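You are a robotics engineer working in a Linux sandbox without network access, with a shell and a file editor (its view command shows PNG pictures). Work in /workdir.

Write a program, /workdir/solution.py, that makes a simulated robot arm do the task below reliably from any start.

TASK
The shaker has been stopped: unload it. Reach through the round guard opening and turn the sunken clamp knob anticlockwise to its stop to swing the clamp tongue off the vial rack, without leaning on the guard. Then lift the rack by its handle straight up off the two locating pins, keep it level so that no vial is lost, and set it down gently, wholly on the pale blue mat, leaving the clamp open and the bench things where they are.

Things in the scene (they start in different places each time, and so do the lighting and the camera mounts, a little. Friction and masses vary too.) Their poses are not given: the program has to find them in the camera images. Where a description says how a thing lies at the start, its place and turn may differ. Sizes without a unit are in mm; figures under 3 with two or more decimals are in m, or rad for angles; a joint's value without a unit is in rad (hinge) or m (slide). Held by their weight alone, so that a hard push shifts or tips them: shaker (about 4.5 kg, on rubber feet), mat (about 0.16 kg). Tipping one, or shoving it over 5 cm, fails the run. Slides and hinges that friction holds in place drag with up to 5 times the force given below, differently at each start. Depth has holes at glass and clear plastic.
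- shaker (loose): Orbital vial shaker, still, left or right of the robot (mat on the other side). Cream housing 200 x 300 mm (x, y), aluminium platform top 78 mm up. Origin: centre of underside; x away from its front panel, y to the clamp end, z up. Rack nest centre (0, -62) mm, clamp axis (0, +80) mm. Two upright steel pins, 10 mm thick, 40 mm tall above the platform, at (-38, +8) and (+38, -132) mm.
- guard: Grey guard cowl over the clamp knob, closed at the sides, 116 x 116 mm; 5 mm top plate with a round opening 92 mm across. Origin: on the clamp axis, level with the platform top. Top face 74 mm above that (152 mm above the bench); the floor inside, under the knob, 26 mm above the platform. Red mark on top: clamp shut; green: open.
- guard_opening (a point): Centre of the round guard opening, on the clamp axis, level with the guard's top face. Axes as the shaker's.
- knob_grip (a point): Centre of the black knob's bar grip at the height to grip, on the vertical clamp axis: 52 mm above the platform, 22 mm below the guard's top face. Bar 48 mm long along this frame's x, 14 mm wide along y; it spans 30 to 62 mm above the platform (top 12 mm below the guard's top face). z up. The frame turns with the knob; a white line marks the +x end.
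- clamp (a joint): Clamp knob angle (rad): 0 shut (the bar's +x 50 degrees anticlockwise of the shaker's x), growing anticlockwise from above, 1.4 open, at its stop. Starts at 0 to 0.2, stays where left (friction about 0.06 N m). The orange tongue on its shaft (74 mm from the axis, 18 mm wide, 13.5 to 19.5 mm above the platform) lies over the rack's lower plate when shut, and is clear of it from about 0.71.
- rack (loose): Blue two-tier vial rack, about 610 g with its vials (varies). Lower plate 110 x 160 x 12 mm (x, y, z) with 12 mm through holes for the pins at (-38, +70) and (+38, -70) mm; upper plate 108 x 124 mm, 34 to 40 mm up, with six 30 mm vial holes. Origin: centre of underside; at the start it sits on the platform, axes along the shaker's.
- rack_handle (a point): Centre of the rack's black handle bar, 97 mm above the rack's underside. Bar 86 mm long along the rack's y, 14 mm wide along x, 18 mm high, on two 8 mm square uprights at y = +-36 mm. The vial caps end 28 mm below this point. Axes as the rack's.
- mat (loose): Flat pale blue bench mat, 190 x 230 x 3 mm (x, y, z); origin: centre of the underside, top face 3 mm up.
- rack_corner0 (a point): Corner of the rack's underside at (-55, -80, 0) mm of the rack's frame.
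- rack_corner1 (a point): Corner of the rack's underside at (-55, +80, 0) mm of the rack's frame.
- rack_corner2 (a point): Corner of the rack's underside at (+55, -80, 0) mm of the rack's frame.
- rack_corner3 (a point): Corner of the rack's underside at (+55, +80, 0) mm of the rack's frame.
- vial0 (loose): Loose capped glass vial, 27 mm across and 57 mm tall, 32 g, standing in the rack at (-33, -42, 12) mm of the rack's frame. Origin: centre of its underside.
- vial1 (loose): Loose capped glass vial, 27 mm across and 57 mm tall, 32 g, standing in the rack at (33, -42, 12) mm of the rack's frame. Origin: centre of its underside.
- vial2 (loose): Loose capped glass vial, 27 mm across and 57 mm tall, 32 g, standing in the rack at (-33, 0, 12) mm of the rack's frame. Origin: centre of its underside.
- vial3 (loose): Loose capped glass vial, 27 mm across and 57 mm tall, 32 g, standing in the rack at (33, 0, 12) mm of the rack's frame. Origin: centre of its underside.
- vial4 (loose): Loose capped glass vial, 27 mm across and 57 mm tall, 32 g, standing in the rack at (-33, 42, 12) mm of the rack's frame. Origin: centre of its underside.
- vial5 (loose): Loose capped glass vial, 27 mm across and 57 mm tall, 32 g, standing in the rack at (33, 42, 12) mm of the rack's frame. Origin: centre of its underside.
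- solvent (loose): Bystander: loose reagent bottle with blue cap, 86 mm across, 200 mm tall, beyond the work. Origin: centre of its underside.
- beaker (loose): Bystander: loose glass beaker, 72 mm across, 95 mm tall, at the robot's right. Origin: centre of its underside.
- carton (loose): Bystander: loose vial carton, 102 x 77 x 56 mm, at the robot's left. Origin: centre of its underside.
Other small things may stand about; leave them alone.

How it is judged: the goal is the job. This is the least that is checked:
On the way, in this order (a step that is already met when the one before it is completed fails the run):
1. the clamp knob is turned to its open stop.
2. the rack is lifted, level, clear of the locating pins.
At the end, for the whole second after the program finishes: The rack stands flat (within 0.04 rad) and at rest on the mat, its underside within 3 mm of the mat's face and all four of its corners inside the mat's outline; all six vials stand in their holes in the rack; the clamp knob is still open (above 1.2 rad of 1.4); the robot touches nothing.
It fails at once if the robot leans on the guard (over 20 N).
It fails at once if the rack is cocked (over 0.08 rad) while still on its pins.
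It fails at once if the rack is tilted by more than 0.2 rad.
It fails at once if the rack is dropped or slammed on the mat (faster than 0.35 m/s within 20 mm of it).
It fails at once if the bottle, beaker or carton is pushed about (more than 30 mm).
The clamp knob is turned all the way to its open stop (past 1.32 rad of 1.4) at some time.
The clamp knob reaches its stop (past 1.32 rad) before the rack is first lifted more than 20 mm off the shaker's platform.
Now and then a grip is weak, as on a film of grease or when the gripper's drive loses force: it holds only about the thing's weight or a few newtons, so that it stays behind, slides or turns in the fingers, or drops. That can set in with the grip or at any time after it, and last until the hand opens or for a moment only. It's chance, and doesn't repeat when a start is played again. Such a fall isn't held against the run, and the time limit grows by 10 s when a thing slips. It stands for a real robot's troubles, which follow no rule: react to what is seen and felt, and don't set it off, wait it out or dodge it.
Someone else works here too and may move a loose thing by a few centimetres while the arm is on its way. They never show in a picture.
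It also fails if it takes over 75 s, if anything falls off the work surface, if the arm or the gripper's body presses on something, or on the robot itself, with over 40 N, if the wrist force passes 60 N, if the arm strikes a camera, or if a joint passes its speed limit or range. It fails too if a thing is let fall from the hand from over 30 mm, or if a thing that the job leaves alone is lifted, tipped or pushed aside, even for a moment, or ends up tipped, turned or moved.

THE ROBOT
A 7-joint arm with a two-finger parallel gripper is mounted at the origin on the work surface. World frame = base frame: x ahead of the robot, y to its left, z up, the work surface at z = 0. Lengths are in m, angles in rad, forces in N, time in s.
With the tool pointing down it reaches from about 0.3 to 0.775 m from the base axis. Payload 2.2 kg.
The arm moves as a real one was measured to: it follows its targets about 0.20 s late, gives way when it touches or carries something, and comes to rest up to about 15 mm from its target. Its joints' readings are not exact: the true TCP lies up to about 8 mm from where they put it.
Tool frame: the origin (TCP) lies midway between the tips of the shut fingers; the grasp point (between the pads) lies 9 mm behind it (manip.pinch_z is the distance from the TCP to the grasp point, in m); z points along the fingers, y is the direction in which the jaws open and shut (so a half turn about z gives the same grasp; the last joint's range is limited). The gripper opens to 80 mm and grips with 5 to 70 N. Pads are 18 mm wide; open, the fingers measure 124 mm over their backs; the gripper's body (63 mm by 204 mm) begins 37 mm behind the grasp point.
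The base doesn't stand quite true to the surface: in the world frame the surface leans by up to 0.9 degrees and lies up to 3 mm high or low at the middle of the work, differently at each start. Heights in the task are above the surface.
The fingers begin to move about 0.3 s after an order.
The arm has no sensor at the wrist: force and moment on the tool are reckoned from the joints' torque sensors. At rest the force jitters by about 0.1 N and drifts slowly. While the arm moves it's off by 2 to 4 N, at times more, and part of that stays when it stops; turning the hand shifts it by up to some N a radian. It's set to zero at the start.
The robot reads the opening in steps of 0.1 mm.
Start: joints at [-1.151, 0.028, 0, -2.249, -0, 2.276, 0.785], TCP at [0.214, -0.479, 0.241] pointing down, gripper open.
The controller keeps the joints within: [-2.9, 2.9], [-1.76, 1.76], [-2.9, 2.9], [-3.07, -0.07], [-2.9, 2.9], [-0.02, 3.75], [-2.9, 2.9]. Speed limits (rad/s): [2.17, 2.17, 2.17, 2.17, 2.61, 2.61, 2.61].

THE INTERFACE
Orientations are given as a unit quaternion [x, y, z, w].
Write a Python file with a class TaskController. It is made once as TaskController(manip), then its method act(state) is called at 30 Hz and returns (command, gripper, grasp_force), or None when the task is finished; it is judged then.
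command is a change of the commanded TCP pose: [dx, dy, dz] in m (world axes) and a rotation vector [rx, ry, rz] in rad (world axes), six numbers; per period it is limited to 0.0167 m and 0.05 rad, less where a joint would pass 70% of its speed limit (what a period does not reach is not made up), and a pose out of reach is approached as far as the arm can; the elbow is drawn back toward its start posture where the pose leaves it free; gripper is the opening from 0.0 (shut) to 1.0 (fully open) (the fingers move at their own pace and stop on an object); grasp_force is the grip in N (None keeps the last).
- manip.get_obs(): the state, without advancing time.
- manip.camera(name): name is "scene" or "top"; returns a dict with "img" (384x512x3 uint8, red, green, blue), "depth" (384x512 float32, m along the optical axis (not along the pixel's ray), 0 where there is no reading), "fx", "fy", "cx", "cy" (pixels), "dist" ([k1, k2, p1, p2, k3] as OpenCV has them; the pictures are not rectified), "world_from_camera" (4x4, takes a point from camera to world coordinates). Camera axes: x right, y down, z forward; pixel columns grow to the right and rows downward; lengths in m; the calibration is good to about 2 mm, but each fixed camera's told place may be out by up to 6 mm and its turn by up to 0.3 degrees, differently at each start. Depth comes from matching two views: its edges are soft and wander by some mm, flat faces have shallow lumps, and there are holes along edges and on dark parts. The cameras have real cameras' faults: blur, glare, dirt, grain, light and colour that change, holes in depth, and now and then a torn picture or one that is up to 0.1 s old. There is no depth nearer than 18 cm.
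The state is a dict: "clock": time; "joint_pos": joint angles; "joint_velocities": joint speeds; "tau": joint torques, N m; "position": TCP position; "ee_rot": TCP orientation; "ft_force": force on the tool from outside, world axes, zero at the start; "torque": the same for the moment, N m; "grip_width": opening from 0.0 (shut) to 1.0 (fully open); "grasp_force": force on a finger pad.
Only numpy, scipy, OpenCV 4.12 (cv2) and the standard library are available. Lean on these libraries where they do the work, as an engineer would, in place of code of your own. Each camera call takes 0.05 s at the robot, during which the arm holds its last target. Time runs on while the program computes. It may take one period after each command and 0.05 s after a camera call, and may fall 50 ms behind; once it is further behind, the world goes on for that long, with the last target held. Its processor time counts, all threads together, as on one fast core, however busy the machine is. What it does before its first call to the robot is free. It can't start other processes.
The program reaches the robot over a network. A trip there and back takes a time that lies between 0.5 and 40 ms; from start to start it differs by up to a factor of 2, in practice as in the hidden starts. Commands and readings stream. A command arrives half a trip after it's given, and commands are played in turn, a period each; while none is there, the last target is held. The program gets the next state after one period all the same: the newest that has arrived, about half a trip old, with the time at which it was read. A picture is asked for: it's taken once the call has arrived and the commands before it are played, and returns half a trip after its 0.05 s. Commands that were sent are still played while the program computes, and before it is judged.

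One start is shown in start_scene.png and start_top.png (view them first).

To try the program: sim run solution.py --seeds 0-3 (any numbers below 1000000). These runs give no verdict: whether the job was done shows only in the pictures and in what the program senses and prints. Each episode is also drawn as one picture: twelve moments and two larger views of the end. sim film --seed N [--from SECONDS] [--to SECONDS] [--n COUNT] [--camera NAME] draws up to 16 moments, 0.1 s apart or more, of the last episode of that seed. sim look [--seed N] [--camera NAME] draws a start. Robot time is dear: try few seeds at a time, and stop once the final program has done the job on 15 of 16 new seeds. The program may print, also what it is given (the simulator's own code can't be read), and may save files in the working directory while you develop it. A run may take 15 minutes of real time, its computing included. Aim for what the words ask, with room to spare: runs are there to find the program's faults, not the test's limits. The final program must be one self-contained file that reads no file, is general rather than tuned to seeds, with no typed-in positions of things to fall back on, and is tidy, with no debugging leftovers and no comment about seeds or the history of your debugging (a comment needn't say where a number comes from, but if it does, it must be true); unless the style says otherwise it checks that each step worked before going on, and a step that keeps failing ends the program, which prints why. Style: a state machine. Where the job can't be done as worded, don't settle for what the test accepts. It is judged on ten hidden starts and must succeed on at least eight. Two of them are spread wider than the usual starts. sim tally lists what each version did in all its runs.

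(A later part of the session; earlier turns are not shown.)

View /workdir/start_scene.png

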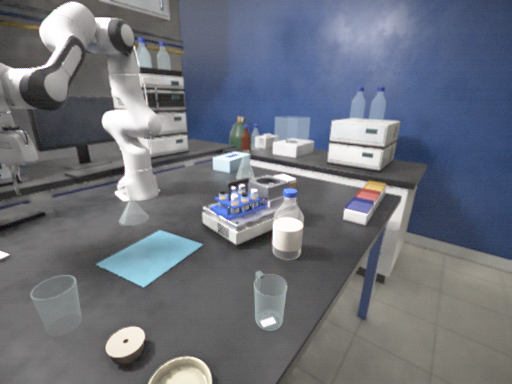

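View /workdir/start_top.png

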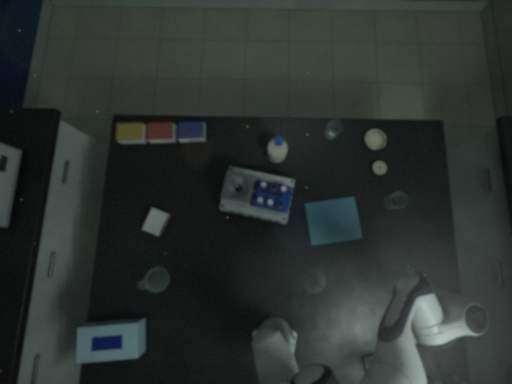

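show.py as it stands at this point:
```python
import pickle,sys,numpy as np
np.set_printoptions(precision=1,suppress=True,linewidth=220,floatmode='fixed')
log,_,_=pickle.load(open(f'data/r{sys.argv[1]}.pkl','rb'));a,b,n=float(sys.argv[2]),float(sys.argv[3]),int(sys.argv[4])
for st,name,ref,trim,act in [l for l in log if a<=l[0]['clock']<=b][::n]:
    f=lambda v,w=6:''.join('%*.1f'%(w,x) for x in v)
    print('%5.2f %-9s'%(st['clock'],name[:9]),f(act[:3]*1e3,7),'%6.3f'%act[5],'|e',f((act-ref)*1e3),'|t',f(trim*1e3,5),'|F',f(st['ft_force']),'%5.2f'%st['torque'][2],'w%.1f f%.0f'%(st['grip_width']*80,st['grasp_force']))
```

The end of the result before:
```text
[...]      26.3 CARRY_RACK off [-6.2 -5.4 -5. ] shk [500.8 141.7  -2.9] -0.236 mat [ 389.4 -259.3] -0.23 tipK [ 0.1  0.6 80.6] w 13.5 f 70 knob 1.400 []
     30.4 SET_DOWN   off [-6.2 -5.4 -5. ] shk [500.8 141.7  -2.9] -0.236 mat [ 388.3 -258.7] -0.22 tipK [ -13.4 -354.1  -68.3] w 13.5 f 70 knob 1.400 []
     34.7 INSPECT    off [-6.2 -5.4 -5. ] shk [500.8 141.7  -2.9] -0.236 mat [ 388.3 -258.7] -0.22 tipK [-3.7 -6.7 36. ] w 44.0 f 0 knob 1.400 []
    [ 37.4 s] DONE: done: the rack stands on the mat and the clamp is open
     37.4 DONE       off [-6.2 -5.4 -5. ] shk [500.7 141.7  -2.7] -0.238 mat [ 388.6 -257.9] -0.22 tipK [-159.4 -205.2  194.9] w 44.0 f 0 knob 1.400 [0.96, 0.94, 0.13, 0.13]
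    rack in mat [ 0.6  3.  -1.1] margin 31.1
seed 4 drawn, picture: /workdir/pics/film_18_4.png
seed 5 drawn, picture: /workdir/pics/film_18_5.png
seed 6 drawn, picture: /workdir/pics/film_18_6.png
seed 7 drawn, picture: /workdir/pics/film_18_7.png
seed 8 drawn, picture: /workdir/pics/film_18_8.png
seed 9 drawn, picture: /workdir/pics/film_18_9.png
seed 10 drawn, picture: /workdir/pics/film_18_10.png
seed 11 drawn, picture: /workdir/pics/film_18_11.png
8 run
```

```bash
cd /workdir; python3 show.py 627_142 24.8 28.5 3|cut -c1-200; echo; python3 show.py 627_142 40.6 44.3 3; echo; python3 show.py 519_-212 25.3 28.5 3; sim film --seed 4 --from 25.4 --to 28.6 --n 12
```

```text
24.82 GRIP_RACK   623.3   78.7  169.7  1.360 |e   -0.6  -0.1  -2.3   0.7  -1.9   3.3 |t   1.3 -1.3 -1.7 -8.3-15.5  8.4 |F    8.3   3.5   0.8  0.49 w44.0 f0
24.92 GRIP_RACK   623.3   78.7  169.7  1.361 |e   -0.6  -0.1  -2.4   0.7  -1.9   3.4 |t   1.3 -1.3 -1.7 -8.3-15.5  8.4 |F    8.2   3.6   0.7  0.49 w43.9 f0
25.02 GRIP_RACK   623.3   78.7  169.7  1.361 |e   -0.6  -0.1  -2.4   0.8  -1.8   3.6 |t   1.3 -1.3 -1.7 -8.3-15.5  8.4 |F    8.1   3.5   0.8  0.49 w37.1 f0
25.12 GRIP_RACK   623.3   78.7  169.6  1.361 |e   -0.6  -0.1  -2.4   0.8  -1.8   3.8 |t   1.3 -1.3 -1.7 -8.3-15.5  8.4 |F    8.3   3.6   0.6  0.49 w27.6 f0
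25.22 GRIP_RACK   623.3   78.7  169.6  1.361 |e   -0.6  -0.1  -2.4   0.9  -1.8   4.1 |t   1.3 -1.3 -1.7 -8.3-15.5  8.4 |F    8.2   3.6   0.6  0.49 w17.7 f0
25.32 GRIP_RACK   624.2   78.5  169.7  1.362 |e    0.3  -0.3  -2.3   0.2  -5.6   5.0 |t   1.3 -1.3 -1.7 -8.3-15.5  8.4 |F    8.2   3.4  -0.6  0.56 w13.5 f70
25.42 GRIP_RACK   624.2   78.5  169.7  1.363 |e    0.3  -0.3  -2.3   0.0  -5.6   5.6 |t   1.3 -1.3 -1.7 -8.3-15.5  8.4 |F    8.1   3.4  -0.2  0.54 w13.5 f70
25.52 LIFT_RACK   624.3   78.5  169.7  1.363 |e    0.1   0.0  -0.5  -0.3  -0.7   0.5 |t   1.0 -1.0  0.7 -8.2 -9.7  2.6 |F    8.2   3.4  -0.7  0.55 w13.9 f14
25.62 LIFT_RACK   624.3   78.5  169.7  1.363 |e    0.1   0.0  -1.9  -0.1  -0.8   0.5 |t   0.9 -1.0  0.7 -8.2 -9.3  2.4 |F    8.1   3.5  -0.3  0.54 w13.9 f11
25.72 LIFT_RACK   624.3   78.5  169.7  1.363 |e    0.1   0.0  -4.0   0.1  -0.9   0.5 |t   0.9 -1.0  0.8 -8.2 -9.0  2.1 |F    8.1   3.5  -0.2  0.54 w13.9 f11
25.82 LIFT_RACK   624.3   78.5  169.7  1.363 |e    0.1   0.0  -6.9   0.3  -1.0   0.5 |t   0.8 -1.0  1.3 -8.3 -8.7  1.9 |F    8.1   3.5  -0.0  0.54 w13.9 f11
25.92 LIFT_RACK   624.4   78.5  169.7  1.363 |e    0.0   0.0 -10.7   0.3  -1.2   0.6 |t   0.8 -1.0  2.3 -8.4 -8.4  1.7 |F    8.0   3.5  -0.0  0.54 w13.9 f11
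26.02 LIFT_RACK   624.4   78.6  169.9  1.364 |e    0.1   0.0 -15.0   0.4  -1.8   0.8 |t   0.7 -1.0  3.5 -8.6 -7.9  1.3 |F    7.4   3.7  -0.9  0.54 w13.9 f11
26.12 LIFT_RACK   624.9   78.8  171.5  1.364 |e    0.5   0.3 -18.8   1.0  -4.7   1.0 |t   0.5 -1.1  4.7 -8.9 -6.7  0.9 |F    6.7   4.0  -0.9  0.54 w13.9 f11
26.22 LIFT_RACK   625.2   79.3  175.0  1.365 |e    0.7   0.8 -21.0   1.9  -7.9   1.7 |t   0.2 -1.4  5.9 -9.6 -4.3  0.3 |F    7.6   3.5  -2.1  0.57 w13.9 f11
26.32 LIFT_RACK   625.4   79.7  180.9  1.365 |e    0.8   1.2 -19.8   2.5  -9.0   2.2 |t  -0.2 -1.8  7.1-10.6 -1.5 -0.6 |F    8.2   3.7  -3.0  0.58 w13.9 f11
26.42 LIFT_RACK   625.4   79.7  188.4  1.365 |e    0.8   1.1 -16.7   2.7  -8.4   2.2 |t  -0.6 -2.3  8.3-11.8  1.3 -1.5 |F    7.5   3.4  -3.1  0.50 w13.6 f11
26.52 LIFT_RACK   625.9   79.2  196.3  1.365 |e    0.2  -0.2   2.6  -0.0   0.0  -0.2 |t  -0.7 -2.4  8.7-12.1  2.2 -1.8 |F    7.1   3.2  -2.1  0.44 w3.4 f0
26.62 LIFT_RACK   626.3   78.5  203.2  1.364 |e    0.5  -0.9   9.5   0.1  -0.4  -1.1 |t  -0.7 -2.4  8.7-12.1  2.2 -1.8 |F    7.8   3.5   1.1  0.44 w0.4 f0
26.72 LIFT_RACK   626.5   78.3  204.1  1.363 |e    0.7  -1.1  10.5   0.5  -1.8  -1.5 |t  -0.7 -2.4  8.7-12.1  2.2 -1.8 |F    7.3   3.4  -0.5  0.44 w0.4 f0
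26.82 LIFT_RACK   626.2   78.3  203.2  1.363 |e    0.5  -1.1   9.6   0.5  -0.4  -1.4 |t  -0.7 -2.4  8.7-12.1  2.2 -1.8 |F    7.3   3.9  -0.3  0.46 w0.6 f0
26.92 LIFT_RACK   626.1   78.5  202.7  1.364 |e    0.3  -0.9   9.1   0.6   0.5  -1.2 |t  -0.7 -2.4  8.7-12.1  2.2 -1.8 |F    7.3   4.2  -0.4  0.46 w7.3 f0
27.02 LIFT_RACK   626.1   78.6  202.6  1.364 |e    0.3  -0.8   9.0   0.6   0.7  -1.0 |t  -0.7 -2.4  8.7-12.1  2.2 -1.8 |F    7.2   4.0  -0.3  0.45 w17.0 f0
27.12 LIFT_RACK   626.1   78.6  202.6  1.364 |e    0.3  -0.8   9.0   0.7   0.7  -0.9 |t  -0.7 -2.4  8.7-12.1  2.2 -1.8 |F    7.2   4.1  -0.1  0.45 w26.8 f0
27.22 LIFT_RACK   626.1   78.6  202.6  1.364 |e    0.3  -0.8   9.0   0.7   0.7  -0.8 |t  -0.7 -2.4  8.7-12.1  2.2 -1.8 |F    7.3   4.1  -0.0  0.46 w36.7 f0
27.32 LIFT_RACK   626.1   78.6  202.6  1.364 |e    0.3  -0.8   8.9   0.7   0.7  -0.8 |t  -0.7 -2.3  8.3-12.3  2.1 -1.7 |F    7.2   4.0   0.0  0.46 w43.0 f0
27.42 LIFT_RACK   626.1   78.6  202.6  1.364 |e    0.3  -0.8   8.1   0.7   0.7  -0.7 |t  -0.9 -1.9  7.1-12.6  1.8 -1.4 |F    7.3   4.1   0.1  0.46 w43.9 f0
27.52 LIFT_RACK   626.1   78.6  202.5  1.364 |e    0.3  -0.8   6.4   0.7   0.7  -0.5 |t  -1.0 -1.6  5.9-12.9  1.4 -1.1 |F    7.2   4.1   0.2  0.45 w44.0 f0
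27.62 LIFT_RACK   626.0   78.8  202.4  1.365 |e    0.2  -0.6   3.9   0.5   0.9   0.2 |t  -1.1 -1.3  4.7-13.1  1.1 -1.1 |F    7.3   4.0   0.0  0.46 w44.0 f0
27.72 LIFT_RACK   625.9   79.1  202.4  1.366 |e    0.1  -0.3   0.7   0.3   1.0   1.0 |t  -1.2 -1.1  3.5-13.3  0.6 -1.4 |F    7.6   3.8   0.2  0.46 w44.0 f0
27.82 LIFT_RACK   625.9   79.4  202.4  1.367 |e   -0.0   0.0  -3.3   0.2   1.0   1.8 |t  -1.2 -1.1  2.3-13.4  0.2 -2.1 |F    7.4   3.7   0.2  0.46 w44.0 f0
27.92 LIFT_RACK   625.8   79.7  202.4  1.367 |e   -0.1   0.2  -8.1   0.1   1.0   2.3 |t  -1.2 -1.2  1.7-13.5 -0.3 -3.0 |F    7.4   3.8   0.2  0.46 w44.0 f0
28.02 LIFT_RACK   625.8   79.7  202.4  1.367 |e   -0.2   0.3 -13.7   0.1   0.9   2.5 |t  -1.2 -1.3  2.4-13.5 -0.7 -4.1 |F    7.4   3.6   0.2  0.46 w44.0 f0
28.12 LIFT_RACK   626.1   79.7  203.4  1.367 |e   -0.0   0.3 -18.3   0.2  -0.7   2.6 |t  -1.2 -1.4  3.6-13.6 -0.7 -5.2 |F    6.8   3.7  -0.8  0.43 w44.0 f0
28.22 LIFT_RACK   626.7   79.8  206.9  1.367 |e    0.5   0.4 -19.5   0.7  -3.7   2.7 |t  -1.4 -1.6  4.8-13.8  0.5 -6.3 |F    7.5   3.4  -2.0  0.47 w44.0 f0
28.32 LIFT_RACK   627.0   79.9  212.9  1.367 |e    0.8   0.4 -17.3   1.1  -5.2   2.7 |t  -1.7 -1.8  6.0-14.3  2.3 -7.4 |F    8.3   2.5  -1.3  0.48 w44.0 f0
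28.42 LIFT_RACK   627.1   79.8  220.0  1.367 |e    0.8   0.3 -12.8   1.5  -5.6   2.5 |t  -2.1 -1.9  7.2-14.9  4.4 -8.5 |F    8.5   1.8   0.6  0.47 w44.0 f0

40.62 GRIP_RACK   625.4   80.1  172.3  1.359 |e    1.7   0.2   1.1   0.7  -7.9   0.5 |t  -3.4 -1.8  6.3-11.4 -3.3 -0.5 |F    8.6   3.4  -0.8  0.52 w44.0 f0
40.73 GRIP_RACK   625.4   80.1  172.3  1.359 |e    1.7   0.2   1.1   0.8  -7.9   0.5 |t  -3.4 -1.8  6.3-11.4 -3.3 -0.5 |F    8.6   3.4  -0.7  0.52 w44.0 f0
40.83 GRIP_RACK   625.4   80.1  172.3  1.359 |e    1.7   0.2   1.0   0.9  -7.9   0.6 |t  -3.4 -1.8  6.3-11.4 -3.3 -0.5 |F    8.7   3.4  -0.6  0.52 w43.9 f0
40.92 GRIP_RACK   625.4   80.1  172.3  1.359 |e    1.7   0.2   1.0   0.9  -7.9   0.7 |t  -3.4 -1.8  6.3-11.4 -3.3 -0.5 |F    8.8   3.4  -0.6  0.52 w37.1 f0
41.02 GRIP_RACK   625.4   80.1  172.3  1.359 |e    1.7   0.2   1.0   0.9  -7.9   0.8 |t  -3.4 -1.8  6.3-11.4 -3.3 -0.5 |F    8.7   3.4  -0.6  0.51 w27.6 f0
41.12 GRIP_RACK   625.4   80.1  172.2  1.359 |e    1.7   0.2   1.0   1.0  -7.8   0.9 |t  -3.4 -1.8  6.3-11.4 -3.3 -0.5 |F    8.7   3.4  -0.7  0.52 w17.7 f0
41.23 GRIP_RACK   625.3   80.1  172.3  1.360 |e    1.6   0.1   1.1   0.2  -7.6   1.9 |t  -3.4 -1.8  6.3-11.4 -3.3 -0.5 |F    7.8   2.9  -0.6  0.60 w13.5 f70
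41.33 GRIP_RACK   625.3   80.1  172.3  1.361 |e    1.6   0.1   1.1  -0.2  -7.7   2.4 |t  -3.4 -1.8  6.3-11.4 -3.3 -0.5 |F    7.9   3.0  -0.7  0.59 w13.5 f70
41.42 GRIP_RACK   625.3   80.1  172.3  1.362 |e    1.6   0.2   1.1  -0.7  -7.7   3.0 |t  -3.4 -1.8  6.3-11.4 -3.3 -0.5 |F    8.3   2.9  -1.0  0.63 w13.7 f29
41.52 LIFT_RACK   625.3   80.1  172.3  1.362 |e   -0.0  -0.0  -0.1  -0.0  -0.0  -0.0 |t  -5.0 -1.9  5.2-10.6  4.4 -3.7 |F    8.3   2.9  -1.0  0.63 w13.7 f28
41.62 LIFT_RACK   625.3   80.1  172.3  1.362 |e   -0.0  -0.0  -0.9  -0.0  -0.1   0.1 |t  -5.0 -1.9  5.3-10.6  4.4 -3.7 |F    8.3   2.9  -1.0  0.63 w13.7 f28
41.73 LIFT_RACK   625.3   80.1  172.3  1.362 |e   -0.0  -0.0  -2.5   0.0  -0.2   0.1 |t  -5.0 -1.9  5.3-10.6  4.4 -3.8 |F    8.3   2.9  -0.9  0.62 w13.7 f28
41.83 LIFT_RACK   625.3   80.1  172.3  1.362 |e   -0.1  -0.0  -4.9   0.0  -0.4   0.1 |t  -5.0 -1.9  5.5-10.6  4.4 -3.8 |F    8.5   2.9  -1.2  0.63 w13.7 f28
41.92 LIFT_RACK   625.3   80.1  172.3  1.362 |e   -0.1  -0.0  -8.0   0.1  -0.7   0.2 |t  -5.0 -1.9  6.2-10.7  4.5 -3.9 |F    8.9   2.9  -2.4  0.62 w13.7 f28
42.02 LIFT_RACK   625.3   80.1  172.4  1.362 |e   -0.1  -0.0 -12.0   0.1  -1.2   0.2 |t  -5.0 -1.9  7.3-10.7  4.7 -4.0 |F    9.2   2.9  -3.5  0.61 w13.7 f28
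42.12 LIFT_RACK   625.4   80.1  173.3  1.362 |e   -0.1  -0.1 -15.9  -0.0  -2.1   0.3 |t  -5.0 -1.9  8.5-10.8  5.2 -4.2 |F    9.2   3.0  -3.4  0.61 w13.7 f28
42.23 LIFT_RACK   625.2   80.0  176.5  1.362 |e   -0.4  -0.2 -18.3   0.0  -3.3   0.4 |t  -4.9 -1.8  9.7-10.8  6.1 -4.3 |F   10.4   2.8  -2.4  0.64 w13.7 f28
42.33 LIFT_RACK   625.2   79.7  182.5  1.362 |e   -0.5  -0.5 -18.3   0.3  -4.9  -0.0 |t  -4.8 -1.7 10.9-10.9  7.6 -4.4 |F   11.2   2.9  -1.8  0.66 w13.6 f28
42.42 LIFT_RACK   625.0   79.3  189.9  1.361 |e   -0.7  -0.8 -16.9   0.5  -4.4  -0.6 |t  -4.6 -1.4 12.1-11.2  9.1 -4.2 |F   10.2   2.6  -1.8  0.56 w13.0 f28
42.52 LIFT_RACK   624.7   79.3  198.5  1.361 |e   -0.5   0.1   5.9   0.1   2.5   0.1 |t  -4.6 -1.4 12.1-11.2  9.1 -4.2 |F   10.0   3.1  -0.1  0.59 w2.0 f0
42.62 LIFT_RACK   624.6   79.8  205.7  1.362 |e   -0.6   0.5  13.1   1.0   0.6   0.7 |t  -4.6 -1.4 12.1-11.2  9.1 -4.2 |F    9.4   2.0   1.6  0.53 w0.4 f0
42.73 LIFT_RACK   624.4   79.8  206.1  1.362 |e   -0.7   0.5  13.5   1.1   0.2   0.7 |t  -4.6 -1.4 12.1-11.2  9.1 -4.2 |F    9.8   1.8   0.5  0.54 w0.4 f0
42.83 LIFT_RACK   623.5   79.5  205.0  1.361 |e   -1.7   0.2  12.4   0.8   2.7   0.4 |t  -4.6 -1.4 12.1-11.2  9.1 -4.2 |F   10.3   1.9   0.7  0.57 w2.1 f0
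42.92 LIFT_RACK   623.0   79.3  204.4  1.361 |e   -2.2   0.0  11.8   0.7   4.0   0.2 |t  -4.6 -1.4 12.1-11.2  9.1 -4.2 |F   10.2   2.2   0.9  0.58 w10.4 f0
43.02 LIFT_RACK   622.9   79.2  204.2  1.361 |e   -2.3  -0.0  11.6   0.7   4.3   0.1 |t  -4.6 -1.4 12.1-11.2  9.1 -4.2 |F   10.4   2.1   0.9  0.58 w20.2 f0
43.12 LIFT_RACK   622.8   79.2  204.2  1.361 |e   -2.3  -0.0  11.6   0.8   4.4   0.1 |t  -4.6 -1.4 12.1-11.2  9.1 -4.2 |F   10.5   2.1   0.8  0.58 w30.1 f0
43.23 LIFT_RACK   622.8   79.3  204.2  1.361 |e   -2.3   0.0  11.6   0.8   4.4   0.2 |t  -4.6 -1.4 12.1-11.2  9.1 -4.2 |F   10.4   2.1   0.8  0.58 w39.9 f0
43.33 LIFT_RACK   622.8   79.3  204.2  1.361 |e   -2.3   0.1  11.4   0.9   4.4   0.2 |t  -4.0 -1.4 11.3-11.4  8.0 -4.3 |F   10.3   2.2   0.7  0.58 w43.4 f0
43.42 LIFT_RACK   622.8   79.3  204.2  1.361 |e   -2.3   0.1  10.3   0.9   4.4   0.2 |t  -3.3 -1.4 10.1-11.8  6.2 -4.4 |F   10.3   2.1   0.7  0.57 w44.0 f0
43.52 LIFT_RACK   622.8   79.3  204.2  1.361 |e   -2.3   0.0   8.4   1.0   4.4   0.2 |t  -2.5 -1.4  8.9-12.3  4.5 -4.5 |F   10.4   2.2   0.7  0.58 w44.0 f0
43.62 LIFT_RACK   622.8   79.2  204.2  1.361 |e   -2.4  -0.0   5.8   1.0   4.4   0.1 |t  -1.7 -1.4  7.7-12.7  2.8 -4.5 |F   10.4   2.2   0.9  0.58 w44.0 f0
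43.73 LIFT_RACK   622.9   79.2  204.2  1.361 |e   -2.4  -0.1   2.3   1.0   4.4   0.0 |t  -0.9 -1.4  6.5-13.1  1.0 -4.5 |F   10.3   2.3   0.7  0.59 w44.0 f0
43.83 LIFT_RACK   622.9   79.2  204.2  1.361 |e   -2.5  -0.1  -1.7   0.8   4.4   0.2 |t  -0.2 -1.4  5.3-13.5 -0.7 -4.6 |F   10.5   2.2   0.8  0.58 w44.0 f0
43.92 LIFT_RACK   622.9   79.1  204.3  1.361 |e   -2.5  -0.2  -5.4   0.4   4.3   0.5 |t   0.6 -1.3  4.3-13.7 -2.4 -4.8 |F   10.4   2.3   0.6  0.59 w44.0 f0
44.02 LIFT_RACK   623.4   79.1  204.9  1.362 |e   -2.0  -0.2  -9.2   0.1   2.8   0.9 |t   1.4 -1.2  4.3-13.8 -3.8 -5.1 |F   10.2   2.4   0.1  0.58 w44.0 f0
44.12 LIFT_RACK   624.9   79.2  206.5  1.362 |e   -0.6  -0.0 -12.7   0.2  -0.8   1.2 |t   1.8 -1.2  5.1-13.9 -4.1 -5.6 |F   10.1   2.3  -0.6  0.58 w44.0 f0
44.23 LIFT_RACK   626.8   79.5  209.1  1.362 |e    1.3   0.2 -15.1   0.6  -6.0   1.4 |t   1.4 -1.3  6.3-14.1 -2.4 -6.2 |F    9.5   2.7  -1.4  0.56 w44.0 f0

25.32 GRIP_RACK   514.1 -277.3  165.5  1.466 |e   -0.9   0.5   1.2  -1.6  -2.5   0.3 |t  -5.9  1.0  6.3-18.6 -7.6 -0.9 |F    1.7  -9.4  -1.3  1.88 w39.2 f0
25.43 GRIP_RACK   514.1 -277.3  165.5  1.466 |e   -0.9   0.5   1.2  -1.5  -2.5   0.4 |t  -5.9  1.0  6.3-18.6 -7.6 -0.9 |F    1.7  -9.4  -1.2  1.89 w30.0 f0
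25.52 GRIP_RACK   514.1 -277.3  165.5  1.466 |e   -0.9   0.5   1.2  -1.5  -2.4   0.5 |t  -5.9  1.0  6.3-18.6 -7.6 -0.9 |F    1.7  -9.4  -1.2  1.88 w20.2 f0
25.62 GRIP_RACK   515.5 -277.0  165.9  1.467 |e    0.5   0.8   1.6  -3.6  -7.2   1.9 |t  -5.9  1.0  6.3-18.6 -7.6 -0.9 |F    3.9 -10.6  -4.2  1.85 w13.6 f70
25.73 GRIP_RACK   515.5 -276.9  165.8  1.468 |e    0.5   0.9   1.5  -4.5  -7.5   3.0 |t  -5.9  1.0  6.3-18.6 -7.6 -0.9 |F    3.7 -10.1  -3.4  1.86 w13.6 f70
25.82 LIFT_RACK   515.7 -276.9  165.8  1.469 |e    0.2   0.0  -0.5  -0.4  -0.8   0.3 |t  -6.4  0.2  4.8-14.0  0.1 -3.9 |F    3.9 -10.1  -2.3  1.91 w13.9 f22
25.93 LIFT_RACK   515.8 -276.9  165.9  1.469 |e    0.3   0.1  -1.8  -0.7  -1.1   0.6 |t  -6.6  0.1  4.8-13.8  0.5 -4.2 |F    3.1  -9.7  -1.1  1.84 w13.9 f16
26.02 LIFT_RACK   515.8 -276.9  165.9  1.469 |e    0.3   0.1  -3.9  -0.7  -1.3   0.6 |t  -6.7  0.1  4.9-13.5  1.0 -4.5 |F    3.2  -9.9  -1.7  1.86 w13.9 f16
26.12 LIFT_RACK   515.9 -276.9  166.0  1.469 |e    0.3   0.2  -6.7  -0.9  -1.7   0.7 |t  -6.8  0.1  5.4-13.2  1.5 -4.7 |F    2.6  -9.4  -2.0  1.89 w13.9 f16
26.23 LIFT_RACK   516.1 -276.9  166.6  1.469 |e    0.5   0.1  -9.8  -1.5  -3.0   0.7 |t  -7.0  0.0  6.2-12.8  2.4 -5.0 |F    1.8  -8.9  -2.2  1.85 w13.9 f16
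26.32 LIFT_RACK   516.4 -277.3  168.4  1.469 |e    0.8  -0.2 -12.6  -3.0  -5.9   0.4 |t  -7.4  0.1  7.4-11.9  4.0 -5.3 |F    1.4  -8.7  -2.6  1.77 w13.9 f16
26.43 LIFT_RACK   516.3 -277.6  171.4  1.468 |e    0.8  -0.5 -14.9  -4.1  -8.2  -0.2 |t  -7.7  0.3  8.6-10.6  6.5 -5.2 |F    3.4  -8.4  -2.7  1.72 w13.7 f16
26.52 LIFT_RACK   516.2 -277.5  176.2  1.468 |e    0.6  -0.2 -16.1  -4.8 -10.3  -0.2 |t  -8.0  0.5  9.8 -8.9  9.5 -5.1 |F    4.0  -7.3  -2.4  1.44 w13.7 f16
26.62 LIFT_RACK   515.7 -276.8  182.3  1.469 |e    0.1   0.6 -16.0  -4.3 -10.6   0.4 |t  -8.1  0.4 11.0 -7.3 12.7 -5.2 |F    3.7  -7.3  -2.6  1.41 w13.2 f16
26.73 LIFT_RACK   513.8 -276.0  189.6  1.469 |e   -1.5   0.5   5.0   2.6   4.0  -0.3 |t  -8.1  0.4 11.0 -7.3 12.7 -5.2 |F    1.2  -7.1  -0.5  1.40 w2.0 f0
26.82 LIFT_RACK   513.1 -276.5  196.1  1.467 |e   -2.2   0.0  11.5   1.8   1.9  -1.6 |t  -8.1  0.4 11.0 -7.3 12.7 -5.2 |F    0.2  -6.4   1.1  1.18 w0.4 f0
26.93 LIFT_RACK   512.7 -276.8  196.4  1.466 |e   -2.7  -0.3  11.8   1.7   1.6  -2.5 |t  -8.1  0.4 11.0 -7.3 12.7 -5.2 |F    0.5  -5.6   0.2  1.06 w0.4 f0
27.02 LIFT_RACK   511.5 -276.3  195.1  1.466 |e   -3.9   0.2  10.5   3.1   4.3  -2.7 |t  -8.1  0.4 11.0 -7.3 12.7 -5.2 |F    1.2  -6.2  -0.1  1.24 w2.7 f0
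27.12 LIFT_RACK   510.8 -275.9  194.3  1.466 |e   -4.5   0.6   9.7   4.0   5.9  -2.6 |t  -8.1  0.4 11.0 -7.3 12.7 -5.2 |F    1.8  -6.6   0.2  1.37 w11.2 f0
27.23 LIFT_RACK   510.7 -275.7  194.1  1.467 |e   -4.6   0.8   9.5   4.3   6.3  -2.4 |t  -8.1  0.4 11.0 -7.3 12.7 -5.2 |F    1.8  -6.6   0.1  1.36 w21.0 f0
27.32 LIFT_RACK   510.7 -275.6  194.1  1.467 |e   -4.6   0.9   9.5   4.4   6.3  -2.3 |t  -8.1  0.4 11.0 -7.3 12.7 -5.2 |F    1.6  -6.7   0.1  1.36 w31.0 f0
27.43 LIFT_RACK   510.7 -275.6  194.1  1.467 |e   -4.6   0.9   9.5   4.4   6.3  -2.3 |t  -8.1  0.4 11.0 -7.3 12.7 -5.2 |F    1.6  -6.7   0.2  1.36 w40.6 f0
27.52 LIFT_RACK   510.7 -275.6  194.1  1.467 |e   -4.6   0.9   9.2   4.4   6.2  -2.3 |t  -7.3  0.2 10.2 -8.5 11.2 -4.6 |F    1.6  -6.7   0.3  1.36 w43.6 f0
27.62 LIFT_RACK   510.7 -275.6  194.1  1.467 |e   -4.6   0.9   8.2   4.5   6.2  -2.3 |t  -6.1 -0.2  9.0-10.2  8.9 -3.6 |F    1.7  -6.8   0.2  1.36 w44.0 f0
27.73 LIFT_RACK   510.8 -275.5  194.1  1.467 |e   -4.6   1.0   6.3   4.5   6.2  -2.1 |t  -4.9 -0.5  7.8-12.0  6.6 -2.6 |F    1.6  -6.7   0.1  1.36 w44.0 f0
27.82 LIFT_RACK   510.9 -275.3  194.1  1.467 |e   -4.5   1.2   3.6   4.3   6.3  -1.4 |t  -3.7 -1.0  6.6-13.8  4.3 -1.9 |F    1.5  -6.8  -0.0  1.37 w44.0 f0
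27.93 LIFT_RACK   511.0 -275.1  194.1  1.468 |e   -4.4   1.5   0.6   4.0   6.5  -0.5 |t  -2.5 -1.5  5.4-15.4  2.0 -1.5 |F    1.4  -6.9  -0.1  1.38 w44.0 f0
28.02 LIFT_RACK   511.1 -275.0  194.1  1.469 |e   -4.3   1.7  -2.4   3.7   6.6   0.3 |t  -1.3 -2.0  4.2-17.0 -0.4 -1.5 |F    1.4  -6.9  -0.0  1.39 w44.0 f0
28.12 LIFT_RACK   511.3 -274.9  194.3  1.470 |e   -4.1   1.7  -5.2   3.3   6.4   0.9 |t  -0.1 -2.6  3.6-18.4 -2.8 -1.9 |F    1.2  -6.9  -0.3  1.38 w44.0 f0
28.23 LIFT_RACK   512.1 -275.3  195.2  1.470 |e   -3.3   1.4  -7.3   2.0   4.6   1.3 |t   1.0 -3.2  3.9-19.5 -4.8 -2.4 |F    1.2  -6.8  -0.6  1.38 w44.0 f0
28.32 LIFT_RACK   513.6 -276.1  196.9  1.470 |e   -1.8   0.6  -8.9   0.1   1.2   1.5 |t   1.7 -3.5  4.6-19.8 -5.9 -3.1 |F    1.2  -6.6  -1.4  1.31 w44.0 f0
28.43 LIFT_RACK   515.5 -277.2  199.1  1.470 |e    0.1  -0.4 -10.7  -2.4  -3.4   1.5 |t   1.9 -3.5  5.6-19.1 -5.1 -3.7 |F    1.0  -6.6  -0.3  1.24 w44.0 f0
picture: /workdir/pics/part_0_4.png
```

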